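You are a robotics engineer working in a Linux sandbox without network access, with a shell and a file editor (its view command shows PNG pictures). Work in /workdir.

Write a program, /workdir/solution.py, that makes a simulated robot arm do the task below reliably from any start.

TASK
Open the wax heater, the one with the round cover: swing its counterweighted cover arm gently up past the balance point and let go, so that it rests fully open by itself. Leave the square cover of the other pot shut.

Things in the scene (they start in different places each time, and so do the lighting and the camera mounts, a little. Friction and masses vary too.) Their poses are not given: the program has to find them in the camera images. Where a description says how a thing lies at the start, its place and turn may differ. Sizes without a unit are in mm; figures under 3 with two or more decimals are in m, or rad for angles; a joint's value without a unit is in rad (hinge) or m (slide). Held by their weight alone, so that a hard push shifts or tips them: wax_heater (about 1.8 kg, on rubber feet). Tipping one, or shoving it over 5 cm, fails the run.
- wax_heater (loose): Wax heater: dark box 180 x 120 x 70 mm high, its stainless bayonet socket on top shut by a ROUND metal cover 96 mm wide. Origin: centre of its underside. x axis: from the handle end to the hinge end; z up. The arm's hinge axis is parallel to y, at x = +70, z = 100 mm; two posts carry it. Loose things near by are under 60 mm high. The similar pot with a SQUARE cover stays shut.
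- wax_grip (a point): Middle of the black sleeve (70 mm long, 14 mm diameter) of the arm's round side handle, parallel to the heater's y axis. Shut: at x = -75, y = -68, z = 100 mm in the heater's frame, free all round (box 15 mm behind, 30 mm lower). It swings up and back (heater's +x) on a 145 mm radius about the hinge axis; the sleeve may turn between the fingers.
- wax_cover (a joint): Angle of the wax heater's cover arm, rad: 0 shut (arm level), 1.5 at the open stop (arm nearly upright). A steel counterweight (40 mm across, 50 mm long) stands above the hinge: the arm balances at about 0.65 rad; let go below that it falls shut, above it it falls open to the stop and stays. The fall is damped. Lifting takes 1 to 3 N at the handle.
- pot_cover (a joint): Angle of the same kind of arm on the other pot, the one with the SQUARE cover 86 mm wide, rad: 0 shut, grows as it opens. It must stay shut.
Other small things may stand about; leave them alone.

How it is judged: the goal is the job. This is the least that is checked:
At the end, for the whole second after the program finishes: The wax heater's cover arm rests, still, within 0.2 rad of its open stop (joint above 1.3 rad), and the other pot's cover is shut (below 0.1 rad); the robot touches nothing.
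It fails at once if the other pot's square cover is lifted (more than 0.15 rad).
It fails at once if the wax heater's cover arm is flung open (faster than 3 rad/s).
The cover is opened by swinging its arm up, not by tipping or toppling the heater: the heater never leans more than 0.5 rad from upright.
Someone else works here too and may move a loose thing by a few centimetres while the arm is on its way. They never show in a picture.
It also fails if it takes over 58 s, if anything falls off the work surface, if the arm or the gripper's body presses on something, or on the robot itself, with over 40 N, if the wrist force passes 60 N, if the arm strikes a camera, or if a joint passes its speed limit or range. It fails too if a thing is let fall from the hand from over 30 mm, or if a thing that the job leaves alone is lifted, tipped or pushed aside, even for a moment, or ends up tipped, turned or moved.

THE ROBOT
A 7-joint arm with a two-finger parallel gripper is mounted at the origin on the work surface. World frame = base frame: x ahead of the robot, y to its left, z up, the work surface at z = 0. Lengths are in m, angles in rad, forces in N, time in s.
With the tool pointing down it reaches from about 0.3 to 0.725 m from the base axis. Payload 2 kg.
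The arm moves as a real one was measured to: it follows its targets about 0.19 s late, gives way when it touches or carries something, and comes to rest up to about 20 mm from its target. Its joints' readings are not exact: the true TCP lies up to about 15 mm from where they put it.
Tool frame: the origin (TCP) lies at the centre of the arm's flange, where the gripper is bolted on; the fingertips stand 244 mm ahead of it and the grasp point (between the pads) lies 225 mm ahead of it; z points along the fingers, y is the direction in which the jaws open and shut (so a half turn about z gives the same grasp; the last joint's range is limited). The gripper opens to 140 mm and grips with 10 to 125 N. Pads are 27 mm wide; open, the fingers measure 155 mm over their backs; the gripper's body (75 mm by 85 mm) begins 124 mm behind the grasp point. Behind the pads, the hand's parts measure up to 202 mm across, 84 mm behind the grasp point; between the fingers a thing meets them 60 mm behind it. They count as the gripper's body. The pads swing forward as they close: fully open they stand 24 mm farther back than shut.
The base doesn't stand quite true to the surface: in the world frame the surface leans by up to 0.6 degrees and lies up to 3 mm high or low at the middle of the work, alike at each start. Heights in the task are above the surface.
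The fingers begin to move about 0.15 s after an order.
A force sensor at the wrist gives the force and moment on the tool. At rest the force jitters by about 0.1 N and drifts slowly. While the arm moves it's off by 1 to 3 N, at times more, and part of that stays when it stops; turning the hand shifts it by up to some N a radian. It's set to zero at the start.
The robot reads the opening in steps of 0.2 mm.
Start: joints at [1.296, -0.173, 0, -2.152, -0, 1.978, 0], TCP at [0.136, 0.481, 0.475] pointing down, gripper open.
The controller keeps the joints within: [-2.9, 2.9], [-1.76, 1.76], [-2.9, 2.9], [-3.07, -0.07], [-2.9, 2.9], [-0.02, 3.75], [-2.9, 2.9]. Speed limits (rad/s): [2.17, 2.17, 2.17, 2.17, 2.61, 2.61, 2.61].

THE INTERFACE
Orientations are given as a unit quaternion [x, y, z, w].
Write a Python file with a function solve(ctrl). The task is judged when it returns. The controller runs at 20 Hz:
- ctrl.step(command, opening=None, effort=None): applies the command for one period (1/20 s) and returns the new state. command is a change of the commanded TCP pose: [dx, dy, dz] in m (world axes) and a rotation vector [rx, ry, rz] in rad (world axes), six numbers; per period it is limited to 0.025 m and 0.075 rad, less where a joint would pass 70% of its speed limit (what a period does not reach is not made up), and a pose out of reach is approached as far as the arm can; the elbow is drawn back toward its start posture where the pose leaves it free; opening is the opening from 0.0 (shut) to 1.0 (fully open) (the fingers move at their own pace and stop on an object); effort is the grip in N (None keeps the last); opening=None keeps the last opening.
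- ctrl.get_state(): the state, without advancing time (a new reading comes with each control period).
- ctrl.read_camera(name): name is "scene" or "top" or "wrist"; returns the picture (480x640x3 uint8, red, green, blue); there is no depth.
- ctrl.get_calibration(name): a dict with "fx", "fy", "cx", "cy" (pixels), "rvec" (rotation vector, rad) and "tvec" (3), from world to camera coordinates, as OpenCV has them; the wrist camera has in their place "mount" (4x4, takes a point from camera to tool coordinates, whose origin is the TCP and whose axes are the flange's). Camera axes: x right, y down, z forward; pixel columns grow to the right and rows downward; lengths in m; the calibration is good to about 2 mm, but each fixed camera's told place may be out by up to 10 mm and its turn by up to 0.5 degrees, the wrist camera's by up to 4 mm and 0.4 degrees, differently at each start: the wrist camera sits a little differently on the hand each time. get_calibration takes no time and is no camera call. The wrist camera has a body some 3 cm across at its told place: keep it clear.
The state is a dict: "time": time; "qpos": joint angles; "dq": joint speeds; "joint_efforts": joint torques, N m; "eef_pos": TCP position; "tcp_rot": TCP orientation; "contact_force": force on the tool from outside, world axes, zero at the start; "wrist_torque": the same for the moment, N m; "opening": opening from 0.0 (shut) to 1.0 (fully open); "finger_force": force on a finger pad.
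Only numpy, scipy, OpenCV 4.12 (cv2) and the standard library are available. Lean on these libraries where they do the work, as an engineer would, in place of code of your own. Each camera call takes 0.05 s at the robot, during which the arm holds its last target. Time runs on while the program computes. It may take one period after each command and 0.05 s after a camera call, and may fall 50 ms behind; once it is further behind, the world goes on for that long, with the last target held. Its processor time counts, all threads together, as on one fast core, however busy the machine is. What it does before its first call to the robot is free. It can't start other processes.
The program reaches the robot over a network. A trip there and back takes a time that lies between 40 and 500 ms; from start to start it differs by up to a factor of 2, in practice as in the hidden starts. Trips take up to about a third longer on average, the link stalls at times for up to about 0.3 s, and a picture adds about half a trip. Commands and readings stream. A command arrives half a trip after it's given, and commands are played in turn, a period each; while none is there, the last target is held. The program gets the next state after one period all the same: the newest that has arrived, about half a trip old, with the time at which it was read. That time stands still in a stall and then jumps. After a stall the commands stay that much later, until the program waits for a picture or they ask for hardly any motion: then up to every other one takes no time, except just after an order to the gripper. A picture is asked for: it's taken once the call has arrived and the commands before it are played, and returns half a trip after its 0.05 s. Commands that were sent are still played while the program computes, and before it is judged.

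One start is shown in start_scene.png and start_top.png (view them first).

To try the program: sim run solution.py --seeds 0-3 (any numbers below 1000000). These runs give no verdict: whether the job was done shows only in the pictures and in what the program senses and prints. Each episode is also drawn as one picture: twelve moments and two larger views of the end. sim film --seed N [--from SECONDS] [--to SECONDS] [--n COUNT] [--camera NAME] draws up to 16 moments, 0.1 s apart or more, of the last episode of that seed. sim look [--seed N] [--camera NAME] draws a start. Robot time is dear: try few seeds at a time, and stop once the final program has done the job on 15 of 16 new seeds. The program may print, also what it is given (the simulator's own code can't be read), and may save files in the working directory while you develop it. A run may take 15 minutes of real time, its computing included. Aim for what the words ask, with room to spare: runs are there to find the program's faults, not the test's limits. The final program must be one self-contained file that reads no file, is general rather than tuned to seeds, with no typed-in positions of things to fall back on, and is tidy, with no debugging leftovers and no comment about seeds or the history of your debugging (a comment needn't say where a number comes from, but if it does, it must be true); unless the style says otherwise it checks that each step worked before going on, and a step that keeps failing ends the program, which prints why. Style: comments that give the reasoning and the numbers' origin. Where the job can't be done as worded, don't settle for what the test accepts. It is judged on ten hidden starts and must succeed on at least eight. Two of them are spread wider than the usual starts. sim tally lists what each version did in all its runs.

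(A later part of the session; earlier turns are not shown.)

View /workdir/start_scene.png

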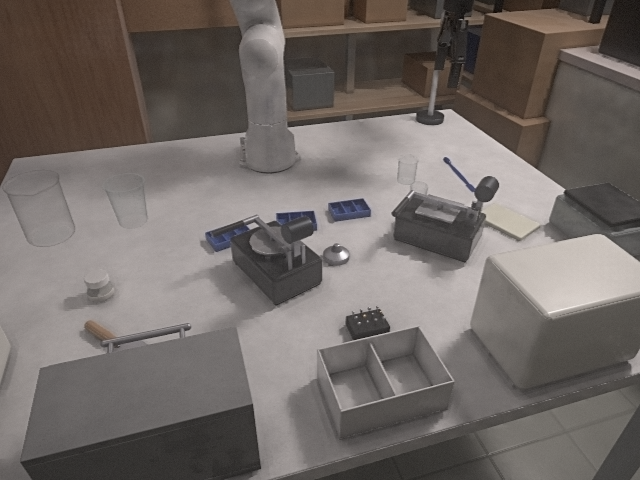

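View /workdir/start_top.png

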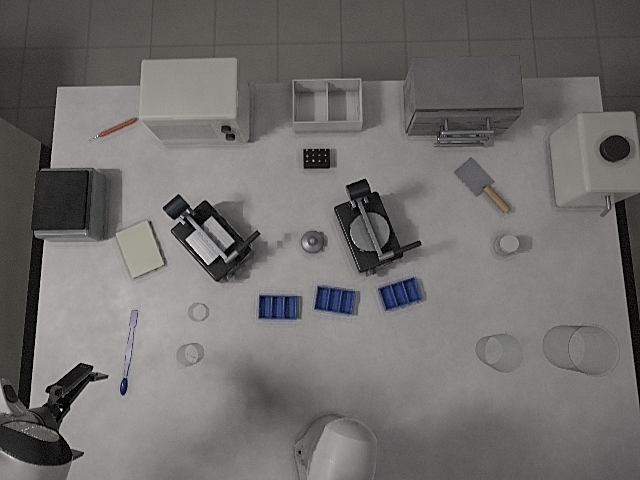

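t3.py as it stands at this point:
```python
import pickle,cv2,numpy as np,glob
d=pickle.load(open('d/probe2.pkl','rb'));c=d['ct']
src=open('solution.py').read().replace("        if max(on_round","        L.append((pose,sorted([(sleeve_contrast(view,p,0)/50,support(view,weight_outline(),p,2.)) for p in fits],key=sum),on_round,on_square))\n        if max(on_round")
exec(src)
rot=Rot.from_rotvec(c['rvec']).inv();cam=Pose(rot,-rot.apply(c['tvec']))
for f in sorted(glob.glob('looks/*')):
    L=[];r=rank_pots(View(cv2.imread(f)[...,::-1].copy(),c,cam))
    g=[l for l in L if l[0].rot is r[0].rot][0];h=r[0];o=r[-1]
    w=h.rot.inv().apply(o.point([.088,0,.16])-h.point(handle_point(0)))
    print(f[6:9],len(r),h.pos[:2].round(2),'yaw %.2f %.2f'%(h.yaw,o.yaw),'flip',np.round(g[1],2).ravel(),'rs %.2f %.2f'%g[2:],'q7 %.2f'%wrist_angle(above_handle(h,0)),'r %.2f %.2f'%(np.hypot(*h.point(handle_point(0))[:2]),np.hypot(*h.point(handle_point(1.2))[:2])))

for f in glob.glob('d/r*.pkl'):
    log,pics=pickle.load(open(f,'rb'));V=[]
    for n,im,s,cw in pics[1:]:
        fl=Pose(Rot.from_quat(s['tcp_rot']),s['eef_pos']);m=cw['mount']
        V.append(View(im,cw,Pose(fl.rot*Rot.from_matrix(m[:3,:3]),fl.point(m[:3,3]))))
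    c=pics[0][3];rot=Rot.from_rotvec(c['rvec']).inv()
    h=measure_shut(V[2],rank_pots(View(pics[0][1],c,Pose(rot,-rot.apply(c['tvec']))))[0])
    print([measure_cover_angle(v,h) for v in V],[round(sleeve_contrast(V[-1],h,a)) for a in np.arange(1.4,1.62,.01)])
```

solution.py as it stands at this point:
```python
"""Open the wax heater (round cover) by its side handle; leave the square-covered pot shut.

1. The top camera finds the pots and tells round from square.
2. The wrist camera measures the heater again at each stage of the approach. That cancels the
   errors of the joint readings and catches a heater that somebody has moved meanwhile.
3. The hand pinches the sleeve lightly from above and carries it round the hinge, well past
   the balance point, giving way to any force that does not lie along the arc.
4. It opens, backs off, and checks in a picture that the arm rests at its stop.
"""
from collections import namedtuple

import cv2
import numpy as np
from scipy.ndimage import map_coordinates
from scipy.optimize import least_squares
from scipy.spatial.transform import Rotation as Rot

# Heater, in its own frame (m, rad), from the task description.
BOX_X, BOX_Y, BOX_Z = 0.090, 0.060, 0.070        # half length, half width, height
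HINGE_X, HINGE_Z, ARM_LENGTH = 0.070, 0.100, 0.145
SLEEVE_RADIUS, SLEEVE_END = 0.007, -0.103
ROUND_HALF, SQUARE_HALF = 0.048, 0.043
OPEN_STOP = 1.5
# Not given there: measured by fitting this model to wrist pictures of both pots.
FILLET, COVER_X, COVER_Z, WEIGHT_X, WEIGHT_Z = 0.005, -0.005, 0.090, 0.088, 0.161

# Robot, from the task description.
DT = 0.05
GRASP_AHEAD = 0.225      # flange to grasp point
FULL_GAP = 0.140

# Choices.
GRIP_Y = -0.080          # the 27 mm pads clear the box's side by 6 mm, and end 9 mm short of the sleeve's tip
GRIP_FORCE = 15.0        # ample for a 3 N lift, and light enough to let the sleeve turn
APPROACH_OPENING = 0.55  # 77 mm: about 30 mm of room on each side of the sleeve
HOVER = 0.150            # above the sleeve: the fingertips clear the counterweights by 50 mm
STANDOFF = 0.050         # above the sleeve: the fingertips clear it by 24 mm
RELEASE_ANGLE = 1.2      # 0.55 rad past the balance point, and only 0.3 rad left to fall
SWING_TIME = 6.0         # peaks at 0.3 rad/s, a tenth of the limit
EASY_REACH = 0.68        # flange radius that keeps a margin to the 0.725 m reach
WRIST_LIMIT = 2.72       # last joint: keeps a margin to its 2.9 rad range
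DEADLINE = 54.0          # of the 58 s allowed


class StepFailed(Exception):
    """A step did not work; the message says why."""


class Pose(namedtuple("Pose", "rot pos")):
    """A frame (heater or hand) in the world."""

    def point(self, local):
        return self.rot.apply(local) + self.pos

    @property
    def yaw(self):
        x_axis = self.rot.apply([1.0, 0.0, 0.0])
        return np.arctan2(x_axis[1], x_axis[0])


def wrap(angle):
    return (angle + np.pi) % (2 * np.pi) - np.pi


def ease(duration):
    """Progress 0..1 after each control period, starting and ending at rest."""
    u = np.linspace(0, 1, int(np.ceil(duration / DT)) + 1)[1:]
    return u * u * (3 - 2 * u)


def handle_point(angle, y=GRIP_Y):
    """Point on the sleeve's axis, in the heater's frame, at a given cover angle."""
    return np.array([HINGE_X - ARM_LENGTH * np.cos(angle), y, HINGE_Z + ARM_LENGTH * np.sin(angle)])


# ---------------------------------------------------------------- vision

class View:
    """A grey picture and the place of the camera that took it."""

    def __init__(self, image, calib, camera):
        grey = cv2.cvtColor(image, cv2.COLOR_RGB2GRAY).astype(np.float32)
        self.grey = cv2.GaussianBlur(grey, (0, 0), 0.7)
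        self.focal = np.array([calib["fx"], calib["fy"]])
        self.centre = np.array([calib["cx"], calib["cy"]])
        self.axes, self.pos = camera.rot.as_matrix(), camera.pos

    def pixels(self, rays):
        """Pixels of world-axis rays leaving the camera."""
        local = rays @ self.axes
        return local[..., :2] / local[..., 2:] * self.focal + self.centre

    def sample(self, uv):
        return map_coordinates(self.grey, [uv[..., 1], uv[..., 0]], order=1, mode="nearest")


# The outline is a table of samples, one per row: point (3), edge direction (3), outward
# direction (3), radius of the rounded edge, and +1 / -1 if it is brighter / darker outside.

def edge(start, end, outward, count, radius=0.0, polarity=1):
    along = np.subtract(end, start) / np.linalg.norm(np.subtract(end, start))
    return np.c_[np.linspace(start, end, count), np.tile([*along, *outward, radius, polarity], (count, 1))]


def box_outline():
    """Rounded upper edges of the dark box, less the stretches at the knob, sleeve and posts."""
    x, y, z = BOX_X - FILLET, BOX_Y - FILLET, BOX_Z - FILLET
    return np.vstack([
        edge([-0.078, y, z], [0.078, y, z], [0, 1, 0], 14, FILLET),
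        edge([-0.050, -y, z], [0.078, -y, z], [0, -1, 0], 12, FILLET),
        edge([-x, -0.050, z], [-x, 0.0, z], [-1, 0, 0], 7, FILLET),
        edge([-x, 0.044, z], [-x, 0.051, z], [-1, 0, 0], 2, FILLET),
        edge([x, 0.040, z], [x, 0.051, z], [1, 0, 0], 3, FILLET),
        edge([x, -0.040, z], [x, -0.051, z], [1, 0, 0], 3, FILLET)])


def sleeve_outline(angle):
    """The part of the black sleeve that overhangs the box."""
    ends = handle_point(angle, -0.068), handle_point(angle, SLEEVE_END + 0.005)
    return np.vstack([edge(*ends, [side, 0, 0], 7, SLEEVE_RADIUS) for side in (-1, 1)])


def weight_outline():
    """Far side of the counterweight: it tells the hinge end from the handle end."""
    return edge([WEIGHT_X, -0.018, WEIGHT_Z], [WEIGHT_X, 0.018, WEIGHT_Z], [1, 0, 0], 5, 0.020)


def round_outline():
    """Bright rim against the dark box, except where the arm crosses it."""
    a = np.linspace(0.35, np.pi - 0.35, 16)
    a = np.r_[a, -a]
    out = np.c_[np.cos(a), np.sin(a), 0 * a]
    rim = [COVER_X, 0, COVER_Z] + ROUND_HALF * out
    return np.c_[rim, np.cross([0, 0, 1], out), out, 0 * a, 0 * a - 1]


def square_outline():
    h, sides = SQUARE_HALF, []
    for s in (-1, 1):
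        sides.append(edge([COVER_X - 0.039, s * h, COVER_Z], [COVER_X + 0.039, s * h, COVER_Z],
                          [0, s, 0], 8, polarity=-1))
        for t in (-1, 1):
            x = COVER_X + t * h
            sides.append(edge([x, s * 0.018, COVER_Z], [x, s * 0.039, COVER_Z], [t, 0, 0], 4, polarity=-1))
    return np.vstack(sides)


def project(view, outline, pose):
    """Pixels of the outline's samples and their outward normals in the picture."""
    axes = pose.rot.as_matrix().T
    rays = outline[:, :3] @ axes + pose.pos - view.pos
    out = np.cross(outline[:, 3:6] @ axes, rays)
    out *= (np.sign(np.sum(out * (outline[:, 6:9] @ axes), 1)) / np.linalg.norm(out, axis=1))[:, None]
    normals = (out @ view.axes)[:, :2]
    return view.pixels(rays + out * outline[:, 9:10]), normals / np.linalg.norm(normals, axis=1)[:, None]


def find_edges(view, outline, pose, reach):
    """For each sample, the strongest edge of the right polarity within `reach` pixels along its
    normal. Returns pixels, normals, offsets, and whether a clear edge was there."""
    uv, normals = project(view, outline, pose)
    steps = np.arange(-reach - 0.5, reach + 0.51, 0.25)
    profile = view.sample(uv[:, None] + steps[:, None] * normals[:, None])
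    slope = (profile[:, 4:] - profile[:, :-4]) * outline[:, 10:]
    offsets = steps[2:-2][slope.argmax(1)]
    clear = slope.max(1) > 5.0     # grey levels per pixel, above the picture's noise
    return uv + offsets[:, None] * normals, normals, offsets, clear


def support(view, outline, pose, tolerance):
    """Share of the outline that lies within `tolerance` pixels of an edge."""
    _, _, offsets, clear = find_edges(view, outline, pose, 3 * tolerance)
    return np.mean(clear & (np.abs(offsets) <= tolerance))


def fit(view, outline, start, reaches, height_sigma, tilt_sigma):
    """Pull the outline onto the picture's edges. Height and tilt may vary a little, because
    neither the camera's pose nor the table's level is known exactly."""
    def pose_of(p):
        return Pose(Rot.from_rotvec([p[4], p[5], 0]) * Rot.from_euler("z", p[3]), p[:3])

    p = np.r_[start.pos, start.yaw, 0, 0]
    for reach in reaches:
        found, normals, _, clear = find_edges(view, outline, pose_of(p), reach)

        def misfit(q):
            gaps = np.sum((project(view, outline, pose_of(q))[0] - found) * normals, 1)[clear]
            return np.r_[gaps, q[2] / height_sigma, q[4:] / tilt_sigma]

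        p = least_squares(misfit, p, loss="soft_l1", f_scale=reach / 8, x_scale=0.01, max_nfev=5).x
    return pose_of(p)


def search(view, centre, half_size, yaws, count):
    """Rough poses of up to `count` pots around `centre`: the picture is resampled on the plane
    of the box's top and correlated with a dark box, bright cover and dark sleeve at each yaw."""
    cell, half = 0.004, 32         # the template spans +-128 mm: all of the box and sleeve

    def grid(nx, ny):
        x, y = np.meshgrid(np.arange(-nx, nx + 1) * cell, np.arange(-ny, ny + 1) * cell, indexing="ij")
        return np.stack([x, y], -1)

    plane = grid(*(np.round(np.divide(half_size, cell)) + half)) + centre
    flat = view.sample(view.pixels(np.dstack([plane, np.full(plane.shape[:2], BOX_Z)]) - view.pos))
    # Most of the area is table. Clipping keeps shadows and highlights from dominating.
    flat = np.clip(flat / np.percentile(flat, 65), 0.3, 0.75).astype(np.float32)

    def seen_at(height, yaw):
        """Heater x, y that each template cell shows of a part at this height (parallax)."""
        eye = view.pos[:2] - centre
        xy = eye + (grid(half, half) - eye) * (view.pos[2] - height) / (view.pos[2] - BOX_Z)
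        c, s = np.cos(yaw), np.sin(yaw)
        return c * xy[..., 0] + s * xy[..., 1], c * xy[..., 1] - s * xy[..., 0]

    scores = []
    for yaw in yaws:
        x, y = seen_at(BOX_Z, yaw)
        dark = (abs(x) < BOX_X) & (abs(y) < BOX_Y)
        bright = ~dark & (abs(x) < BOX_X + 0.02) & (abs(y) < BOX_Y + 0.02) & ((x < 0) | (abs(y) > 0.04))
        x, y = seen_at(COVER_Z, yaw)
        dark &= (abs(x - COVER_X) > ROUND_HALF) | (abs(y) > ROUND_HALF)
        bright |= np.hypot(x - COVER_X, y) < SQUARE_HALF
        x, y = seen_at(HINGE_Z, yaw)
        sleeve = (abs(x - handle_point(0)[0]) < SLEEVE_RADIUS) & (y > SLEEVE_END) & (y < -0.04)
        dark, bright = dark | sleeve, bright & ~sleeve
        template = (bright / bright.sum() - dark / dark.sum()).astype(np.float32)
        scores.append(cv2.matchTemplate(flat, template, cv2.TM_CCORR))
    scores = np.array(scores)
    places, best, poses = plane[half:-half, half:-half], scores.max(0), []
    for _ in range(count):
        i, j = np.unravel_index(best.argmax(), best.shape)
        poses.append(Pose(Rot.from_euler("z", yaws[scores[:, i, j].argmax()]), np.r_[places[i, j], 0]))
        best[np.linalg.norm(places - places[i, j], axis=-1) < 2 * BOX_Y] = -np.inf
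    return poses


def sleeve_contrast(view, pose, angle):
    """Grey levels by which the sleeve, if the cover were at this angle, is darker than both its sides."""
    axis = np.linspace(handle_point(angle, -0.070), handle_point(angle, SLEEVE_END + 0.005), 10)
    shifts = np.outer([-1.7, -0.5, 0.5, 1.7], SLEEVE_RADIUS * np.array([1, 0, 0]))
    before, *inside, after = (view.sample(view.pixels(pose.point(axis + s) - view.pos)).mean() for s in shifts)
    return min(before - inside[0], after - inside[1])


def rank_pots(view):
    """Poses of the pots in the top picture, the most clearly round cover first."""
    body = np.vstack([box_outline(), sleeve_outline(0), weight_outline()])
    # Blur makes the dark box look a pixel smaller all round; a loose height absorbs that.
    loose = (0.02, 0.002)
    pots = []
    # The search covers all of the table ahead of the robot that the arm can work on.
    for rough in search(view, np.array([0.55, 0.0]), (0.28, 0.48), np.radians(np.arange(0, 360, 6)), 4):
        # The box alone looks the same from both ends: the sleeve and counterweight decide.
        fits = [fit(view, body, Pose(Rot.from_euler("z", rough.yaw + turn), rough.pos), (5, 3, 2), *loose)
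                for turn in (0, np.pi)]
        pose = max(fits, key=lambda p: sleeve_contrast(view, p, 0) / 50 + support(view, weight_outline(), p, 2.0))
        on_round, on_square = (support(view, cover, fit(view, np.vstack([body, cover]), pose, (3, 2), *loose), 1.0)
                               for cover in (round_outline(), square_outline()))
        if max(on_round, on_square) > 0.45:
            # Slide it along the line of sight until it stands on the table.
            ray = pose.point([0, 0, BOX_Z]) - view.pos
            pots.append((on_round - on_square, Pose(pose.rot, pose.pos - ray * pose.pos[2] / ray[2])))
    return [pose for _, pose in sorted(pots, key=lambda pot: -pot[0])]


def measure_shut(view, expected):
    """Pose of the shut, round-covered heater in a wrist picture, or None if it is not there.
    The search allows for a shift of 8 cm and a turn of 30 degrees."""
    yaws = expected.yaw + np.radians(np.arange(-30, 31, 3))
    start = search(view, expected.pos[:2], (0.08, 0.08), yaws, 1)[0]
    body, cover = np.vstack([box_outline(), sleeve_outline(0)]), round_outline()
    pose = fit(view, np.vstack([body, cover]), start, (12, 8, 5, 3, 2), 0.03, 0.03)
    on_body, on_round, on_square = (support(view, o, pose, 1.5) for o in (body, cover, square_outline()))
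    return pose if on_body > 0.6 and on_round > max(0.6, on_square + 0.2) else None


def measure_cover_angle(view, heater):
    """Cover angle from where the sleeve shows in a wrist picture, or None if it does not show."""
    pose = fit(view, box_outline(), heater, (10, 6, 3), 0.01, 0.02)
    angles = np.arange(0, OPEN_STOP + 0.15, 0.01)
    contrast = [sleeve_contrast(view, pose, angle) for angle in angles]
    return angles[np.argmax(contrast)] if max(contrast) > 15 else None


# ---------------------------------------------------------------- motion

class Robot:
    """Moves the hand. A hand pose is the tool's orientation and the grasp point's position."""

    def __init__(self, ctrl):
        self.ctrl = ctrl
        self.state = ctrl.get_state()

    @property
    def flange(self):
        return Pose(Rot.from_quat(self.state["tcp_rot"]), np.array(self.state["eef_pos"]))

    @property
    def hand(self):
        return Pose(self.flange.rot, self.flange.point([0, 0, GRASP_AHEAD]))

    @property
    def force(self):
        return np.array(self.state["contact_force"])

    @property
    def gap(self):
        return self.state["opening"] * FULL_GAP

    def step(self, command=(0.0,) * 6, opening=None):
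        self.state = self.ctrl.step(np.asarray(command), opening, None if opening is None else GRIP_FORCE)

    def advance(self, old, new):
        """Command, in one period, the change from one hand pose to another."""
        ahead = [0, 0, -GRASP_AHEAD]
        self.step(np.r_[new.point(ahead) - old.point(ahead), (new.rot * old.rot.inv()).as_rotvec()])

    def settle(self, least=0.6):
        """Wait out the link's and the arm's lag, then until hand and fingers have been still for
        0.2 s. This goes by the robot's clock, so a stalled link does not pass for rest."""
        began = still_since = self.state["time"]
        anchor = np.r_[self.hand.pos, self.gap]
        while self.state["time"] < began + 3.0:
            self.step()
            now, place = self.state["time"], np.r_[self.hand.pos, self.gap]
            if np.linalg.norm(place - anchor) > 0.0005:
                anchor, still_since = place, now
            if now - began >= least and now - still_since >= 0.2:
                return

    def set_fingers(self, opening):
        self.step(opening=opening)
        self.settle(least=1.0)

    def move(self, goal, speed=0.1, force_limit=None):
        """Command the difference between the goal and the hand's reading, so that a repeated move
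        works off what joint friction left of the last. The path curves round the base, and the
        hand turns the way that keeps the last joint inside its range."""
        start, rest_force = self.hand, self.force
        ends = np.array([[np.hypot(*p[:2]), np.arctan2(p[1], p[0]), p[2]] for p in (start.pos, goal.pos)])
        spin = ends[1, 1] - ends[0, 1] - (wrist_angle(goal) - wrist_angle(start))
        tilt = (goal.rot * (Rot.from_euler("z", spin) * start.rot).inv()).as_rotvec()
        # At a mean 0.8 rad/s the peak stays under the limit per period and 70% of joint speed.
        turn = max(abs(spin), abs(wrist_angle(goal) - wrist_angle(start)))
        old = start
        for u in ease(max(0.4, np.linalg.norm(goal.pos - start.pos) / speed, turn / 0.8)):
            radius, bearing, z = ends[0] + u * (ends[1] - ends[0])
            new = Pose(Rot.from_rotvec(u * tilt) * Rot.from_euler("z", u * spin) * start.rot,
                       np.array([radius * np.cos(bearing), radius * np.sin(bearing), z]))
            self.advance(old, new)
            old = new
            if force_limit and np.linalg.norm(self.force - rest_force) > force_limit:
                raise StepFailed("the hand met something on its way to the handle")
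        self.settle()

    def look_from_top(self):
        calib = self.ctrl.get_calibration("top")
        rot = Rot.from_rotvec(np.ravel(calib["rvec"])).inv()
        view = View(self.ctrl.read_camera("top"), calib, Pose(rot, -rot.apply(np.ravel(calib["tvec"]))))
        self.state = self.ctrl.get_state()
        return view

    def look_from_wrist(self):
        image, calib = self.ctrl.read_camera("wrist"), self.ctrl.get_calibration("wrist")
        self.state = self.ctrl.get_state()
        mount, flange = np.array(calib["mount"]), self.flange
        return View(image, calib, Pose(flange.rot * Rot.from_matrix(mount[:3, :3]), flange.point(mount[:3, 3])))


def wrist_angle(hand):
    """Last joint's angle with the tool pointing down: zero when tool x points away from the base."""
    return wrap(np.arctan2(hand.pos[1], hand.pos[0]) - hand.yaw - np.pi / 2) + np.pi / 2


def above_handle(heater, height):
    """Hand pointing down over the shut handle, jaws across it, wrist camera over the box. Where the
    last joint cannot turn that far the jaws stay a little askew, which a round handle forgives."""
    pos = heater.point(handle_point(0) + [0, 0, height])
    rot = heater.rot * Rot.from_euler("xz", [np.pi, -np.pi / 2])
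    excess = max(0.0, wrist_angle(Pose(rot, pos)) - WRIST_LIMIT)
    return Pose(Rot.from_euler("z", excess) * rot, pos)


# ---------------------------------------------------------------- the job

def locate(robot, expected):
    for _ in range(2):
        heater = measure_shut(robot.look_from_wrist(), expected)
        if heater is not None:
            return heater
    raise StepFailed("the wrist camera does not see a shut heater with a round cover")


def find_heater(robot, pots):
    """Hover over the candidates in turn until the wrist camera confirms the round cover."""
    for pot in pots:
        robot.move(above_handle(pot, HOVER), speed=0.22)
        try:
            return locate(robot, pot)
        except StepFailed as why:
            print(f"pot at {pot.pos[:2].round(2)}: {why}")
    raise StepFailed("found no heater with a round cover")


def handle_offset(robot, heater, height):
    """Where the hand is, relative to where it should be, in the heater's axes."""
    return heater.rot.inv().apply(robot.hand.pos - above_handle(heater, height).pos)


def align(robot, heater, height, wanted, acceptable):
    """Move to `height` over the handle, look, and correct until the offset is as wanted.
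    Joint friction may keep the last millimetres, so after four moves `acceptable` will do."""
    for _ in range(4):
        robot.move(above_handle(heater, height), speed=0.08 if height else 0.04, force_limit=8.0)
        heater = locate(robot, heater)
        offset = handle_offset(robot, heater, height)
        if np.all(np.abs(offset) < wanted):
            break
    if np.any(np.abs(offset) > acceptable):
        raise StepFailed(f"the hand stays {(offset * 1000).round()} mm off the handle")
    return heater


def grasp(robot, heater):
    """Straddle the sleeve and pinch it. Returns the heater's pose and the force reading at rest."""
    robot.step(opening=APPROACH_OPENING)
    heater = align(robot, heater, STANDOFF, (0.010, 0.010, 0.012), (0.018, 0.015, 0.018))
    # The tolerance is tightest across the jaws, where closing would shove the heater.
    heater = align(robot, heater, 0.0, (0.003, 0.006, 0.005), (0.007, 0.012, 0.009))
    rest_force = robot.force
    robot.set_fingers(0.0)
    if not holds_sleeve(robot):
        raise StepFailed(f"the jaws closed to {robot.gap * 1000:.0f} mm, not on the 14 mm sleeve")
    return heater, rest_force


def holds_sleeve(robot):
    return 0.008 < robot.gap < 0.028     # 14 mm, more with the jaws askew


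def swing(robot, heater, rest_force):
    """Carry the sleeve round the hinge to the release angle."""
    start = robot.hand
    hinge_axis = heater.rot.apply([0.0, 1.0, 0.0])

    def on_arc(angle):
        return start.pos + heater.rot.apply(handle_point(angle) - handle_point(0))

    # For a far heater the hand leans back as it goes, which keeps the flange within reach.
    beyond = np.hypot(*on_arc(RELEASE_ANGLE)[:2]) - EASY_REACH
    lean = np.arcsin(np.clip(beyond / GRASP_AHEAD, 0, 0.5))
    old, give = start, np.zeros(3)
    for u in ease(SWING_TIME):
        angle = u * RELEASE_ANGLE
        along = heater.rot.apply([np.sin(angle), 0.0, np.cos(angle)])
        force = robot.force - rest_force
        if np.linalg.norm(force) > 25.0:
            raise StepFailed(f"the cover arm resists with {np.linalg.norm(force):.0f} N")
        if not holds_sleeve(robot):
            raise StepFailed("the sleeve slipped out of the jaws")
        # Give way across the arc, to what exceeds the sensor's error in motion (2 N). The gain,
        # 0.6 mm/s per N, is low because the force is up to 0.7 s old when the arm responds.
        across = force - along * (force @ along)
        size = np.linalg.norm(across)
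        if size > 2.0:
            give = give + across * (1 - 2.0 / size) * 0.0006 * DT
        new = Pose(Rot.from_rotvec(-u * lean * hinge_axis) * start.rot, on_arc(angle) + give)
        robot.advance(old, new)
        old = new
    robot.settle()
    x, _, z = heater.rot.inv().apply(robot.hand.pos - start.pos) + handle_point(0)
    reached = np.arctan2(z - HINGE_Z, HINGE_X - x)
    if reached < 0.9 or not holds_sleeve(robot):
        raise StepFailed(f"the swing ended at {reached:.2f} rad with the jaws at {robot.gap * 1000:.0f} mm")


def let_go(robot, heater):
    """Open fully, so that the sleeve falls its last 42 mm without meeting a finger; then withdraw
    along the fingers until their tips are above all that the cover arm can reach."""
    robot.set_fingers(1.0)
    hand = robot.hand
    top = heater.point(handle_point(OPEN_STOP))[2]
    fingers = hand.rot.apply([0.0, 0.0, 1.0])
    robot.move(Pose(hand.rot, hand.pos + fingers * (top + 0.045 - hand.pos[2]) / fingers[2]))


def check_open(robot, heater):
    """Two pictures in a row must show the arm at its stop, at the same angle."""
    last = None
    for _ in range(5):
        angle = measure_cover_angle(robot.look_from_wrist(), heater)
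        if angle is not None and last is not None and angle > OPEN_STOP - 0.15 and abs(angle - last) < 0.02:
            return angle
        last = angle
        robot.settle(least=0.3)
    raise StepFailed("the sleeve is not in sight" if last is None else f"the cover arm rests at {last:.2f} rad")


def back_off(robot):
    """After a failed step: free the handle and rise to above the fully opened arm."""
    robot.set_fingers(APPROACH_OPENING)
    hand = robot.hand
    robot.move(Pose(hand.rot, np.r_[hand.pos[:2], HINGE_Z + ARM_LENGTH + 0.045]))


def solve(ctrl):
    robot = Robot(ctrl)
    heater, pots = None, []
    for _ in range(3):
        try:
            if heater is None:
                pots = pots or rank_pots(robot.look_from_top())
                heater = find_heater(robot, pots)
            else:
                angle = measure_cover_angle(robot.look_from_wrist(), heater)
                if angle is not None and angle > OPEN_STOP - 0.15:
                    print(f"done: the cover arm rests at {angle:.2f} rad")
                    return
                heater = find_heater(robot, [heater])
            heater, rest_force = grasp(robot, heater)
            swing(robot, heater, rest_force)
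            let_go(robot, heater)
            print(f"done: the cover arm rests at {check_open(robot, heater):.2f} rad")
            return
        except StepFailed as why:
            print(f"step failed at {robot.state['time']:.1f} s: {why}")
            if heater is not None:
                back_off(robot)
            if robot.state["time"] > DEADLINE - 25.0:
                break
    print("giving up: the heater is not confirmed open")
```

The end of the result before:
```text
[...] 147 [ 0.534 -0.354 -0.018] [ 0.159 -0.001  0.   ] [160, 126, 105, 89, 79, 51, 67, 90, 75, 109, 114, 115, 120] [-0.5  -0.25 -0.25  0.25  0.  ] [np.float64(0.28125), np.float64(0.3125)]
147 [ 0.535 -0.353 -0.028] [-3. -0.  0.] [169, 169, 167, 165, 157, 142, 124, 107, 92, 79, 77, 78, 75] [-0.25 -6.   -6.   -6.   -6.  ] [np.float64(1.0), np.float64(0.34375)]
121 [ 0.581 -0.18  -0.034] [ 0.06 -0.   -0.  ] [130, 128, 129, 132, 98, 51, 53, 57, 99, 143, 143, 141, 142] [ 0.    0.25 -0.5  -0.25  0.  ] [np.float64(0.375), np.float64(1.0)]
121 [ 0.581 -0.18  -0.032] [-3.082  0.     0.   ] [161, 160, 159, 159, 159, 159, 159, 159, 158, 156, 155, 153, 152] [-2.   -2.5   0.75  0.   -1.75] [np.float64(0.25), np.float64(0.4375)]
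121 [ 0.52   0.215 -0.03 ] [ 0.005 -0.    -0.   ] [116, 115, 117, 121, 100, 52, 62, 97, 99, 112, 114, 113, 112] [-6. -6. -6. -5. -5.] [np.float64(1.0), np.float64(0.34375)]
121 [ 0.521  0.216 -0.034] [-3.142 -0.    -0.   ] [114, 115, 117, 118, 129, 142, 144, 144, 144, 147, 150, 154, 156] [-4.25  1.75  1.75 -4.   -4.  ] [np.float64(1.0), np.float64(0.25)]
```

```bash
cd /workdir; python3 - <<'E'
s=open('solution.py').read()
a=s.index('def sleeve_contrast');b=s.index('def measure_shut')
s=s[:a]+'''def sleeve_contrast(view, pose, angle):
    """Grey levels by which the sleeve, if the cover were at this angle, is darker than both its
    sides. Only its darker half counts, as a highlight may run along it."""
    axis = np.linspace(handle_point(angle, -0.070), handle_point(angle, SLEEVE_END + 0.005), 10)
    shifts = np.outer([-1.7, -0.6, -0.2, 0.2, 0.6, 1.7], [SLEEVE_RADIUS, 0, 0])
    before, *inside, after = (view.sample(view.pixels(pose.point(axis + s) - view.pos)).mean() for s in shifts)
    return min(before, after) - np.mean(sorted(inside)[:2])


def rank_pots(view):
    """Poses of the pots in the top picture, the most clearly round cover first."""
    body = np.vstack([box_outline(), sleeve_outline(0)])
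    pots = []
    # The search covers all of the table ahead of the robot that the arm can work on.
    for rough in search(view, np.array([0.55, 0.0]), (0.28, 0.48), np.radians(np.arange(0, 360, 6)), 4):
        matches = []
        for cover in (round_outline(), square_outline()):
            # Blur makes the dark box look a pixel smaller all round; a loose height absorbs that.
            fits = [fit(view, np.vstack([body, cover]), Pose(Rot.from_euler("z", rough.yaw + turn), rough.pos),
                        (6, 4, 2), 0.02, 0.002) for turn in (0, np.pi)]
            # The box alone looks the same from both ends, so the sleeve decides between them.
            # A near tie goes to the handle facing the robot.
            pose = max(fits, key=lambda p: sleeve_contrast(view, p, 0) + 8 * np.cos(p.yaw))
            matches.append((support(view, cover, pose, 1.0), pose))
        best, pose = max(matches, key=lambda match: match[0])
        if best > 0.55:
            # Slide it along the line of sight until it stands on the table.
            ray = pose.point([0, 0, BOX_Z]) - view.pos
            pots.append((matches[0][0] - matches[1][0], Pose(pose.rot, pose.pos - ray * pose.pos[2] / ray[2])))
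    return [pose for _, pose in sorted(pots, key=lambda pot: -pot[0])]


'''+s[b:]
a=s.index('def weight_outline');b=s.index('def round_outline')
s=s[:a]+s[b:]
s=s.replace("FILLET, COVER_X, COVER_Z, WEIGHT_X, WEIGHT_Z = 0.005, -0.005, 0.090, 0.088, 0.161","FILLET, COVER_X, COVER_Z = 0.005, -0.005, 0.090")
a=s.index('    contrast = [sleeve_contrast');b=s.index('# ---------------------------------------------------------------- motion')
s=s[:a]+'''    contrast = np.array([sleeve_contrast(view, pose, angle) for angle in angles])
    if contrast.max() < 15:
        return None
    # The peak is flat over part of the sleeve's width (0.1 rad): take its middle.
    peak = (contrast > 0.6 * contrast.max()) & (np.abs(angles - angles[contrast.argmax()]) < 0.1)
    return angles[peak].mean()


'''+s[b:]
s=s.replace('''        if np.all(np.abs(offset) < wanted):
            break
''','''        if np.all(np.abs(offset) < wanted):
            break
        if height == 0 and abs(offset[0]) > robot.gap / 2:
            raise StepFailed("the sleeve is not between the fingers")
''')
a=s.index('def solve(ctrl)')
s=s[:a]+'''def is_open(robot, heater):
    angle = measure_cover_angle(robot.look_from_wrist(), heater)
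    return angle is not None and angle > OPEN_ENOUGH


def solve(ctrl):
    robot = Robot(ctrl)
    heater = None
    for _ in range(3):
        try:
            # A failed attempt may still have left the arm past its balance point.
            if heater is None or not is_open(robot, heater):
                heater = find_heater(robot, rank_pots(robot.look_from_top()) if heater is None else [heater])
                heater, rest_force = grasp(robot, heater)
                swing(robot, heater, rest_force)
                let_go(robot, heater)
            print(f"done: the cover arm rests at {check_open(robot, heater):.2f} rad")
            return
        except StepFailed as why:
            print(f"step failed at {robot.state['time']:.1f} s: {why}")
            if heater is not None:
                back_off(robot)
            if robot.state["time"] > LAST_RETRY:
                break
    print("giving up: the heater is not confirmed open")
'''
s=s.replace("DEADLINE = 54.0          # of the 58 s allowed","OPEN_ENOUGH = 1.38       # the picture's angle is good to a few hundredths; the job asks for 1.3\nLAST_RETRY = 32.0        # another attempt takes about 24 s of the 58 s allowed")
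s=s.replace("angle > OPEN_STOP - 0.15 and abs(angle - last) < 0.02","angle > OPEN_ENOUGH and abs(angle - last) < 0.025")
open('solution.py','w').write(s)
t=open('t3.py').read()
a=t.index('src=');b=t.index('exec(src)')
t=t[:a]+'''src=open('solution.py').read().replace("        if best > 0.55","        L.append((pose,[sleeve_contrast(view,pose,0),sleeve_contrast(view,Pose(pose.rot*Rot.from_euler('z',np.pi),pose.pos),0)],matches[0][0],matches[1][0]))\\n        if best > 0.55")\n'''+t[b:]
t=t.replace("np.round(g[1],2)","np.round(g[1])")
open('t3.py','w').write(t)
E
python3 t3.py
```

```text
100 2 [0.63 0.11] yaw -0.65 -0.04 flip [68.  1.] rs 0.97 0.25 q7 2.40 r 0.53 0.60
101 2 [ 0.59 -0.21] yaw 0.43 0.30 flip [118.  -8.] rs 0.97 0.31 q7 0.64 r 0.64 0.70
102 2 [0.51 0.21] yaw 0.27 -0.03 flip [ 97. -12.] rs 1.00 0.34 q7 1.54 r 0.48 0.57
103 2 [ 0.57 -0.25] yaw -0.10 -0.46 flip [99. -6.] rs 1.00 0.31 q7 1.08 r 0.59 0.67
104 2 [0.51 0.33] yaw -0.03 0.03 flip [98. -2.] rs 1.00 0.34 q7 2.12 r 0.50 0.58
105 2 [0.57 0.18] yaw -0.29 0.12 flip [ 36. -15.] rs 1.00 0.34 q7 2.12 r 0.49 0.57
106 2 [ 0.54 -0.27] yaw 0.29 -0.73 flip [88. -8.] rs 0.97 0.38 q7 0.64 r 0.61 0.67
107 2 [0.5  0.15] yaw 0.18 -0.04 flip [82.  0.] rs 1.00 0.38 q7 1.51 r 0.45 0.54
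108 2 [0.6  0.14] yaw 0.04 -0.12 flip [102.  -1.] rs 1.00 0.38 q7 1.64 r 0.53 0.63
109 2 [ 0.58 -0.24] yaw -0.37 0.30 flip [120.  -3.] rs 1.00 0.31 q7 1.40 r 0.56 0.65
110 2 [ 0.51 -0.23] yaw -0.04 0.19 flip [118. -33.] rs 1.00 0.25 q7 0.99 r 0.53 0.61
111 2 [0.5  0.26] yaw 0.63 -0.06 flip [116.  -1.] rs 0.97 0.28 q7 1.24 r 0.51 0.59
112 2 [0.53 0.23] yaw -0.20 -0.37 flip [ 38. -12.] rs 1.00 0.38 q7 2.13 r 0.47 0.55
113 2 [0.54 0.14] yaw 0.44 -0.45 flip [76.  0.] rs 1.00 0.38 q7 1.19 r 0.51 0.59
114 2 [ 0.51 -0.27] yaw -0.23 -0.54 flip [66. -6.] rs 0.97 0.28 q7 1.13 r 0.53 0.62
115 2 [ 0.54 -0.32] yaw 0.26 -0.15 flip [ 89. -10.] rs 0.97 0.41 q7 0.59 r 0.64 0.70
116 2 [0.46 0.3 ] yaw 0.20 0.18 flip [31. -0.] rs 1.00 0.34 q7 1.85 r 0.46 0.55
117 2 [0.49 0.21] yaw -0.31 -0.36 flip [95. -0.] rs 0.97 0.31 q7 2.25 r 0.42 0.50
118 2 [ 0.6  -0.22] yaw -0.39 0.23 flip [78. -2.] rs 0.97 0.41 q7 1.47 r 0.57 0.66
119 2 [0.54 0.13] yaw -0.22 -0.47 flip [107.  -3.] rs 0.94 0.34 q7 1.94 r 0.45 0.54
120 2 [0.58 0.22] yaw 0.12 0.18 flip [116.   0.] rs 0.97 0.34 q7 1.70 r 0.53 0.62
121 2 [0.52 0.21] yaw -0.00 0.06 flip [ 58. -23.] rs 1.00 0.34 q7 1.86 r 0.46 0.55
122 2 [0.58 0.12] yaw -0.32 -0.55 flip [18. -8.] rs 1.00 0.31 q7 2.03 r 0.49 0.57
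123 2 [ 0.52 -0.12] yaw 0.19 -0.68 flip [109.  -4.] rs 1.00 0.28 q7 0.94 r 0.51 0.59
124 2 [ 0.54 -0.24] yaw -0.05 0.12 flip [114.  -4.] rs 1.00 0.34 q7 1.02 r 0.55 0.63
125 2 [0.61 0.16] yaw -0.61 0.59 flip [26.  0.] rs 0.97 0.34 q7 2.45 r 0.52 0.58
126 2 [0.48 0.22] yaw 0.33 0.25 flip [105.  -0.] rs 0.97 0.31 q7 1.51 r 0.45 0.54
127 2 [0.58 0.25] yaw 0.14 0.58 flip [88. -8.] rs 1.00 0.34 q7 1.73 r 0.54 0.63
128 2 [ 0.48 -0.22] yaw -0.27 0.13 flip [122.  -8.] rs 1.00 0.41 q7 1.22 r 0.47 0.56
129 2 [ 0.48 -0.09] yaw 0.42 0.29 flip [122.  -3.] rs 1.00 0.38 q7 0.73 r 0.48 0.55
130 2 [ 0.55 -0.27] yaw -0.51 -0.04 flip [53. -1.] rs 1.00 0.38 q7 1.48 r 0.54 0.63
131 2 [0.64 0.23] yaw -0.60 0.09 flip [ 53. -15.] rs 0.94 0.28 q7 2.54 r 0.57 0.63
132 2 [ 0.55 -0.27] yaw -0.11 0.01 flip [77. -4.] rs 1.00 0.25 q7 1.05 r 0.58 0.66
133 2 [0.56 0.19] yaw 0.30 0.74 flip [35.  1.] rs 0.97 0.31 q7 1.44 r 0.52 0.61
134 2 [ 0.47 -0.21] yaw -0.02 0.33 flip [125. -50.] rs 1.00 0.31 q7 0.96 r 0.49 0.57
135 2 [0.6  0.13] yaw 0.19 0.51 flip [49. -0.] rs 1.00 0.28 q7 1.45 r 0.54 0.63
136 2 [0.6  0.18] yaw -0.28 -0.11 flip [80.  1.] rs 1.00 0.38 q7 2.09 r 0.52 0.60
137 2 [0.52 0.07] yaw -0.03 0.01 flip [107.  -3.] rs 1.00 0.34 q7 1.59 r 0.45 0.54
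138 2 [0.46 0.32] yaw 0.89 -0.33 flip [92. -2.] rs 1.00 0.28 q7 1.10 r 0.52 0.60
139 2 [0.62 0.08] yaw -0.18 -0.35 flip [81.  1.] rs 1.00 0.34 q7 1.78 r 0.53 0.62
140 2 [0.56 0.17] yaw -0.06 -0.10 flip [86. -3.] rs 1.00 0.25 q7 1.83 r 0.48 0.57
141 2 [ 0.48 -0.31] yaw -0.34 0.19 flip [83. -4.] rs 1.00 0.41 q7 1.15 r 0.52 0.61
142 2 [ 0.59 -0.29] yaw 0.32 0.15 flip [ 71. -10.] rs 1.00 0.31 q7 0.64 r 0.67 0.73
143 2 [0.57 0.31] yaw 0.09 -0.14 flip [67.  0.] rs 1.00 0.25 q7 1.89 r 0.55 0.64
144 2 [ 0.47 -0.19] yaw -0.12 0.60 flip [101.  -2.] rs 1.00 0.38 q7 1.09 r 0.47 0.55
145 2 [0.57 0.16] yaw -0.01 -0.08 flip [78.  0.] rs 0.94 0.28 q7 1.75 r 0.50 0.59
146 2 [0.58 0.08] yaw -0.40 0.47 flip [29. -4.] rs 1.00 0.34 q7 2.05 r 0.48 0.56
147 2 [ 0.53 -0.34] yaw 0.13 -0.16 flip [ 52. -42.] rs 1.00 0.34 q7 0.70 r 0.64 0.70
148 2 [ 0.45 -0.22] yaw -0.20 0.23 flip [122.  -5.] rs 1.00 0.34 q7 1.10 r 0.46 0.54
149 2 [0.53 0.1 ] yaw 0.16 0.21 flip [117. -16.] rs 1.00 0.28 q7 1.44 r 0.47 0.56
150 2 [0.46 0.24] yaw 0.22 -0.22 flip [105.  -0.] rs 0.97 0.34 q7 1.70 r 0.43 0.52
151 2 [ 0.48 -0.26] yaw -0.23 -0.27 flip [68. -3.] rs 1.00 0.38 q7 1.12 r 0.50 0.59
152 2 [ 0.48 -0.14] yaw 0.31 -0.23 flip [114.  -9.] rs 1.00 0.41 q7 0.77 r 0.49 0.56
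153 2 [0.6  0.26] yaw 0.28 0.18 flip [93. -1.] rs 0.97 0.31 q7 1.57 r 0.57 0.66
154 2 [0.61 0.17] yaw -0.31 0.07 flip [99. -7.] rs 0.97 0.38 q7 2.12 r 0.52 0.61
155 2 [0.57 0.24] yaw 0.34 0.10 flip [104.  -1.] rs 1.00 0.31 q7 1.49 r 0.55 0.64
156 2 [ 0.62 -0.16] yaw -0.04 0.61 flip [121. -12.] rs 0.97 0.41 q7 1.20 r 0.59 0.68
157 2 [ 0.43 -0.2 ] yaw -0.20 0.09 flip [87. -3.] rs 1.00 0.41 q7 1.12 r 0.43 0.51
158 2 [ 0.59 -0.08] yaw 0.41 0.11 flip [66. -1.] rs 1.00 0.38 q7 0.85 r 0.58 0.65
159 2 [ 0.51 -0.33] yaw -0.53 0.30 flip [121.  -2.] rs 1.00 0.34 q7 1.38 r 0.54 0.63
[np.float64(0.08999999999999998), np.float64(0.09999999999999998), np.float64(0.08999999999999998), np.float64(1.5250000000000001), np.float64(1.5250000000000001)] [-81, -71, -52, -29, -17, -5, 13, 85, 78, 85, 88, 85, 89, 45, -6, -8, -46, -50, -89, -92, -98, -107, -104]
Traceback (most recent call last):
  File "/workdir/t3.py", line 19, in <module>
    print([measure_cover_angle(v,h) for v in V],[round(sleeve_contrast(V[-1],h,a)) for a in np.arange(1.4,1.62,.01)])
           ~~~~~~~~~~~~~~~~~~~^^^^^
  File "<string>", line 279, in measure_cover_angle
  File "<string>", line 178, in fit
AttributeError: 'NoneType' object has no attribute 'pos'
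```

```bash
cd /workdir; cat > t5.py <<'E'
import pickle,cv2,numpy as np,glob,sys
from solution import *
rng=np.random.default_rng(0)
for f in sorted(glob.glob('d/r*.pkl')):
    log,pics=pickle.load(open(f,'rb'));V=[]
    for n,im,s,cw in pics[1:]:
        if n!='wrist':continue
        fl=Pose(Rot.from_quat(s['tcp_rot']),s['eef_pos']);m=cw['mount']
        V.append(View(im,cw,Pose(fl.rot*Rot.from_matrix(m[:3,:3]),fl.point(m[:3,3]))))
    c=pics[0][3];rot=Rot.from_rotvec(c['rvec']).inv()
    t=rank_pots(View(pics[0][1],c,Pose(rot,-rot.apply(c['tvec']))))[0];h=measure_shut(V[0],t);print(f,t.pos.round(3),h.pos.round(3),round(t.yaw,2),round(h.yaw,2))
    for v in V[:3]:
        h=measure_shut(v,h) or h;bad=0;E=[];so=[]
        for k in range(12):
            e=Pose(Rot.from_euler('z',h.yaw+rng.uniform(-.25,.25)),h.pos+np.r_[rng.uniform(-.05,.05,2),0])
            r=search(v,e.pos[:2],(.08,.08),e.yaw+np.radians(np.arange(-30,31,3)),1)[0];so.append(np.r_[h.rot.inv().apply(r.pos-h.pos)[:2],r.yaw-h.yaw])
            p=measure_shut(v,e)
            if p is None:bad+=1
            else:E.append(np.linalg.norm(p.point(handle_point(0))-h.point(handle_point(0))))
        print('   bad',bad,'max err mm %.1f'%(max(E+[0])*1e3),'rough',(np.abs(so).max(0)*1e3).round(),(np.mean(so,0)*1e3).round())
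E
python3 t5.py
```

```text
d/r214695373.pkl [ 0.516 -0.079  0.   ] [ 0.532 -0.11  -0.001] 0.87 0.85
   bad 0 max err mm 0.3 rough [ 5.  4. 42.] [-2.  2. 10.]
   bad 1 max err mm 0.1 rough [ 7.  2. 57.] [-2.  1. 14.]
   bad 3 max err mm 0.1 rough [ 7.  2. 37.] [-3.  1. -9.]
d/r214696566.pkl [0.619 0.227 0.   ] [0.626 0.216 0.002] -0.38 -0.4
   bad 0 max err mm 0.1 rough [ 5.  2. 31.] [-3. -1.  3.]
   bad 2 max err mm 0.4 rough [ 7.  2. 36.] [-4. -1. -7.]
   bad 5 max err mm 1.8 rough [ 7.  2. 36.] [-3. -1. -4.]
```

```bash
cd /workdir; cat > t6.py <<'E'
import pickle,cv2,numpy as np,glob,sys,time
import solution
from solution import *
rng=np.random.default_rng(0);cases=[]
for f in sorted(glob.glob('d/r*.pkl')):
    log,pics=pickle.load(open(f,'rb'));V=[]
    for n,im,s,cw in pics[1:]:
        fl=Pose(Rot.from_quat(s['tcp_rot']),s['eef_pos']);m=cw['mount']
        V.append(View(im,cw,Pose(fl.rot*Rot.from_matrix(m[:3,:3]),fl.point(m[:3,3]))))
    c=pics[0][3];rot=Rot.from_rotvec(c['rvec']).inv()
    h=measure_shut(V[0],rank_pots(View(pics[0][1],c,Pose(rot,-rot.apply(c['tvec']))))[0])
    for v in V[:3]:
        h=measure_shut(v,h) or h
        for k in range(20):
            e=Pose(Rot.from_euler('z',h.yaw+rng.uniform(-.25,.25)),h.pos+np.r_[rng.uniform(-.05,.05,2),0])
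            r=search(v,e.pos[:2],(.08,.08),e.yaw+np.radians(np.arange(-30,31,3)),1)[0]
            cases.append((v,h,Pose(r.rot,r.pos+[0,0,rng.uniform(-.012,.012)])))
body=np.vstack([box_outline(),sleeve_outline(0)]);cov=round_outline();o=np.vstack([body,cov])
ls=solution.least_squares
for nf in(5,12):
  solution.least_squares=lambda *a,**k:ls(*a,**{**k,'max_nfev':nf})
  for R in((12,8,5,3,2),(18,12,8,5,3,2),(24,16,10,6,3,2),(20,20,12,8,5,3,2)):
    t=time.process_time();P=[fit(v,o,r,R,.03,.03) for v,h,r in cases];t=time.process_time()-t
    E=np.array([np.linalg.norm(p.point(handle_point(0))-c[1].point(handle_point(0))) for p,c in zip(P,cases)])
    S=np.array([min(support(c[0],body,p,1.5),support(c[0],cov,p,1.5)) for p,c in zip(P,cases)])
    print(nf,R,(E>.001).sum(),(S<.8).sum(),S.min().round(2),E.max().round(4),round(t/len(P),3))
E
python3 t6.py
```

```text
5 (12, 8, 5, 3, 2) 19 16 0.18 0.0079 0.022
5 (18, 12, 8, 5, 3, 2) 4 3 0.34 0.0042 0.032
5 (24, 16, 10, 6, 3, 2) 1 1 0.67 0.0024 0.034
5 (20, 20, 12, 8, 5, 3, 2) 1 1 0.6 0.0029 0.035
12 (12, 8, 5, 3, 2) 0 0 0.97 0.0003 0.027
12 (18, 12, 8, 5, 3, 2) 0 0 0.97 0.0003 0.031
12 (24, 16, 10, 6, 3, 2) 0 0 0.97 0.0003 0.03
12 (20, 20, 12, 8, 5, 3, 2) 0 0 0.97 0.0003 0.034
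```

```bash
cd /workdir; sed -i 's/max_nfev=5/max_nfev=15/; s/(12, 8, 5, 3, 2)/(18, 12, 8, 5, 3, 2)/' solution.py; python3 t3.py | awk '{print $1,$2,$6,$7}' | head -60 | tr '\n' ';'; echo; python3 t5.py; cat solution.py harness.txt > dbg.py; sim run dbg.py --seeds 142,147,131,138
```

```text
100 2 -0.65 -0.04;101 2 yaw 0.43;102 2 0.27 -0.03;103 2 yaw -0.10;104 2 -0.03 0.03;105 2 -0.28 0.12;106 2 yaw 0.29;107 2 0.18 -0.04;108 2 0.03 -0.12;109 2 yaw -0.37;110 2 yaw -0.04;111 2 0.63 -0.06;112 2 -0.20 -0.37;113 2 0.44 -0.45;114 2 yaw -0.23;115 2 yaw 0.26;116 2 yaw 0.20;117 2 -0.31 -0.36;118 2 yaw -0.39;119 2 -0.22 -0.47;120 2 0.12 0.18;121 2 -0.00 0.06;122 2 -0.32 -0.55;123 2 yaw 0.19;124 2 yaw -0.04;125 2 -0.61 0.59;126 2 0.32 0.25;127 2 0.14 0.58;128 2 yaw -0.27;129 2 yaw 0.42;130 2 yaw -0.51;131 2 -0.60 0.09;132 2 yaw -0.11;133 2 0.30 0.73;134 2 yaw -0.02;135 2 0.19 0.51;136 2 -0.28 -0.11;137 2 -0.03 0.01;138 3 0.89 -0.33;139 2 -0.18 -0.35;140 2 -0.06 -0.10;141 2 yaw -0.34;142 2 yaw 0.32;143 2 0.09 -0.14;144 2 yaw -0.12;145 2 -0.01 -0.08;146 2 -0.40 0.47;147 2 yaw 0.13;148 2 yaw -0.20;149 2 yaw 0.16;150 2 0.22 -0.22;151 2 yaw -0.23;152 2 yaw 0.31;153 2 0.28 0.18;154 2 -0.31 0.07;155 2 0.34 0.10;156 2 yaw -0.04;157 2 ] yaw;158 2 yaw 0.41;159 2 yaw -0.53;
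d/r214695373.pkl [ 0.516 -0.079  0.   ] [ 0.532 -0.11  -0.001] 0.87 0.85
   bad 0 max err mm 0.2 rough [ 5.  4. 42.] [-2.  2. 10.]
   bad 0 max err mm 0.1 rough [ 7.  2. 57.] [-2.  1. 14.]
   bad 0 max err mm 0.1 rough [ 7.  2. 37.] [-3.  1. -9.]
d/r214696566.pkl [0.619 0.227 0.   ] [0.626 0.216 0.002] -0.38 -0.4
   bad 0 max err mm 0.1 rough [ 5.  2. 31.] [-3. -1.  3.]
   bad 0 max err mm 0.4 rough [ 7.  2. 36.] [-4. -1. -7.]
   bad 0 max err mm 0.1 rough [ 7.  2. 36.] [-3. -1. -4.]
seed 142: ran (25.91 s, 0.48 s of it while the program computed)
  peaks (forces smoothed over 0.04 s; joint_speed as a share of its limit): {'wrist_N': 4.3, 'joint_speed': 0.23}
  printed:
      [0.0] rank_pots [([566.4, -260.5, 0.0], [0.327, -0.0, -0.0]), ([514.3, 241.2, 0.0], [0.148, -0.0, 0.0])]
      [6.8] measure_shut ([576.0, -288.3, 1.3], [0.308, -0.02, -0.024])
      [9.4] measure_shut ([577.2, -286.4, 1.7], [0.309, -0.025, -0.025])
      [9.4] handle_offset (0.05, array([-4.4,  2. ,  5.1]))
      [11.9] measure_shut ([577.8, -284.8, 2.4], [0.311, -0.024, -0.023])
      [11.9] handle_offset (0.0, array([-1.7, -1.1,  1.3]))
      [13.4] grasp (13.0, array([-1. ,  1.1,  3. ]), array([-0.57,  0.38, -0.06, -1.83,  0.02,  2.25,  0.62]))
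      [20.3] swing (13.0, 'maxF', array([3.3, 3. , 4.3]), 'endF', array([-1.8,  1.7,  1.5]), array([-0.58,  0.33,  0.02, -1.57,  0.05,  2.02,  0.68]))
      [23.2] measure_cover_angle 1.53
      [24.0] measure_cover_angle 1.5350000000000001
    done: the cover arm rests at 1.54 rad
    /workdir/d/r215260855.pkl
seed 147: ran (25.84 s, 0.8 s of it while the program computed)
  peaks (forces smoothed over 0.04 s; joint_speed as a share of its limit): {'wrist_N': 4.42, 'joint_speed': 0.24}
  printed:
      [0.0] rank_pots [([533.9, -334.3, 0.0], [0.125, -0.0, -0.0]), ([506.5, 168.1, 0.0], [-0.159, -0.0, -0.0])]
      [7.0] measure_shut ([538.6, -346.6, -3.3], [0.105, -0.024, -0.033])
      [9.6] measure_shut ([539.8, -344.2, -1.9], [0.109, -0.028, -0.025])
      [9.6] handle_offset (0.05, array([-4.4,  2.5,  5. ]))
      [12.2] measure_shut ([540.2, -342.7, -1.3], [0.111, -0.025, -0.022])
      [12.2] handle_offset (0.0, array([-1.5, -0.7,  1.3]))
      [13.8] grasp (13.2, array([-1.2,  1.2,  3.5]), array([-0.68,  0.34, -0.06, -1.9 ,  0.03,  2.28,  0.71]))
      [20.5] swing (13.0, 'maxF', array([3.6, 3. , 4.4]), 'endF', array([-1.4,  2.1,  1.7]), array([-0.68,  0.32,  0.01, -1.59,  0.02,  2.01,  0.79]))
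      [23.2] measure_cover_angle 1.515
      [24.0] measure_cover_angle 1.515
    done: the cover arm rests at 1.51 rad
    /workdir/d/r215263306.pkl
seed 131: ran (24.62 s, 0.42 s of it while the program computed)
  peaks (forces smoothed over 0.04 s; joint_speed as a share of its limit): {'wrist_N': 4.52, 'joint_speed': 0.34}
  printed:
      [0.0] rank_pots [([605.6, 254.1, 0.0], [-0.585, -0.0, 0.0]), ([569.6, -83.2, -0.0], [0.109, -0.0, 0.0])]
      [5.7] measure_shut ([629.7, 253.4, 1.4], [-0.603, -0.039, -0.011])
      [8.4] measure_shut ([628.3, 255.5, 2.1], [-0.601, -0.039, -0.015])
      [8.4] handle_offset (0.05, array([ 0.6, -1.3,  2.4]))
      [10.8] measure_shut ([627.3, 257.1, 2.1], [-0.6, -0.036, -0.008])
      [10.8] handle_offset (0.0, array([ 1.7, -0.7,  1.1]))
      [12.3] grasp (13.0, array([-1.1, -0.6,  2.3]), array([ 0.51,  0.17, -0.07, -2.16, -0.03,  2.35,  2.63]))
      [19.1] swing (13.0, 'maxF', array([4. , 3. , 3.2]), 'endF', array([-1.1, -0.8,  1.9]), array([ 0.37,  0.12, -0.06, -1.85, -0.03,  2.03,  2.53]))
      [22.0] measure_cover_angle 1.48
      [22.8] measure_cover_angle 1.4749999999999999
    done: the cover arm rests at 1.47 rad
    /workdir/d/r215262445.pkl
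seed 138: ran (23.22 s, 0.62 s of it while the program computed)
  peaks (forces smoothed over 0.04 s; joint_speed as a share of its limit): {'wrist_N': 5.3, 'joint_speed': 0.26}
  printed:
      [0.0] rank_pots [([446.8, 318.9, 0.0], [0.884, -0.0, -0.0]), ([697.3, -251.9, 0.0], [-0.273, 0.0, 0.0]), ([559.5, -263.7, 0.0], [-0.334, -0.0, -0.0])]
      [4.1] measure_shut ([456.3, 316.2, -2.7], [0.853, -0.024, -0.001])
      [6.7] measure_shut ([454.6, 320.0, -1.4], [0.857, -0.024, 0.006])
      [6.7] handle_offset (0.05, array([ 1.4, -5.6,  2.7]))
      [9.2] measure_shut ([453.9, 321.0, -1.1], [0.859, -0.024, 0.003])
      [9.2] handle_offset (0.0, array([-1.8, -3.8, -0.3]))
      [10.7] grasp (13.0, array([0.9, 1.1, 0.7]), array([ 0.48,  0.02, -0.05, -2.36, -0.02,  2.41,  1.16]))
      [17.6] swing (13.0, 'maxF', array([3.7, 1. , 4.2]), 'endF', array([-3.1,  0.4,  3.7]), array([ 0.48,  0.05,  0.01, -1.94, -0.02,  2.03,  1.22]))
      [20.6] measure_cover_angle 1.505
      [21.4] measure_cover_angle 1.505
    done: the cover arm rests at 1.50 rad
    /workdir/d/r215259622.pkl
seed 131 drawn, picture: /workdir/pics/film_8_131.png
seed 138 drawn, picture: /workdir/pics/film_8_138.png
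seed 142 drawn, picture: /workdir/pics/film_8_142.png
seed 147 drawn, picture: /workdir/pics/film_8_147.png
4 run
```

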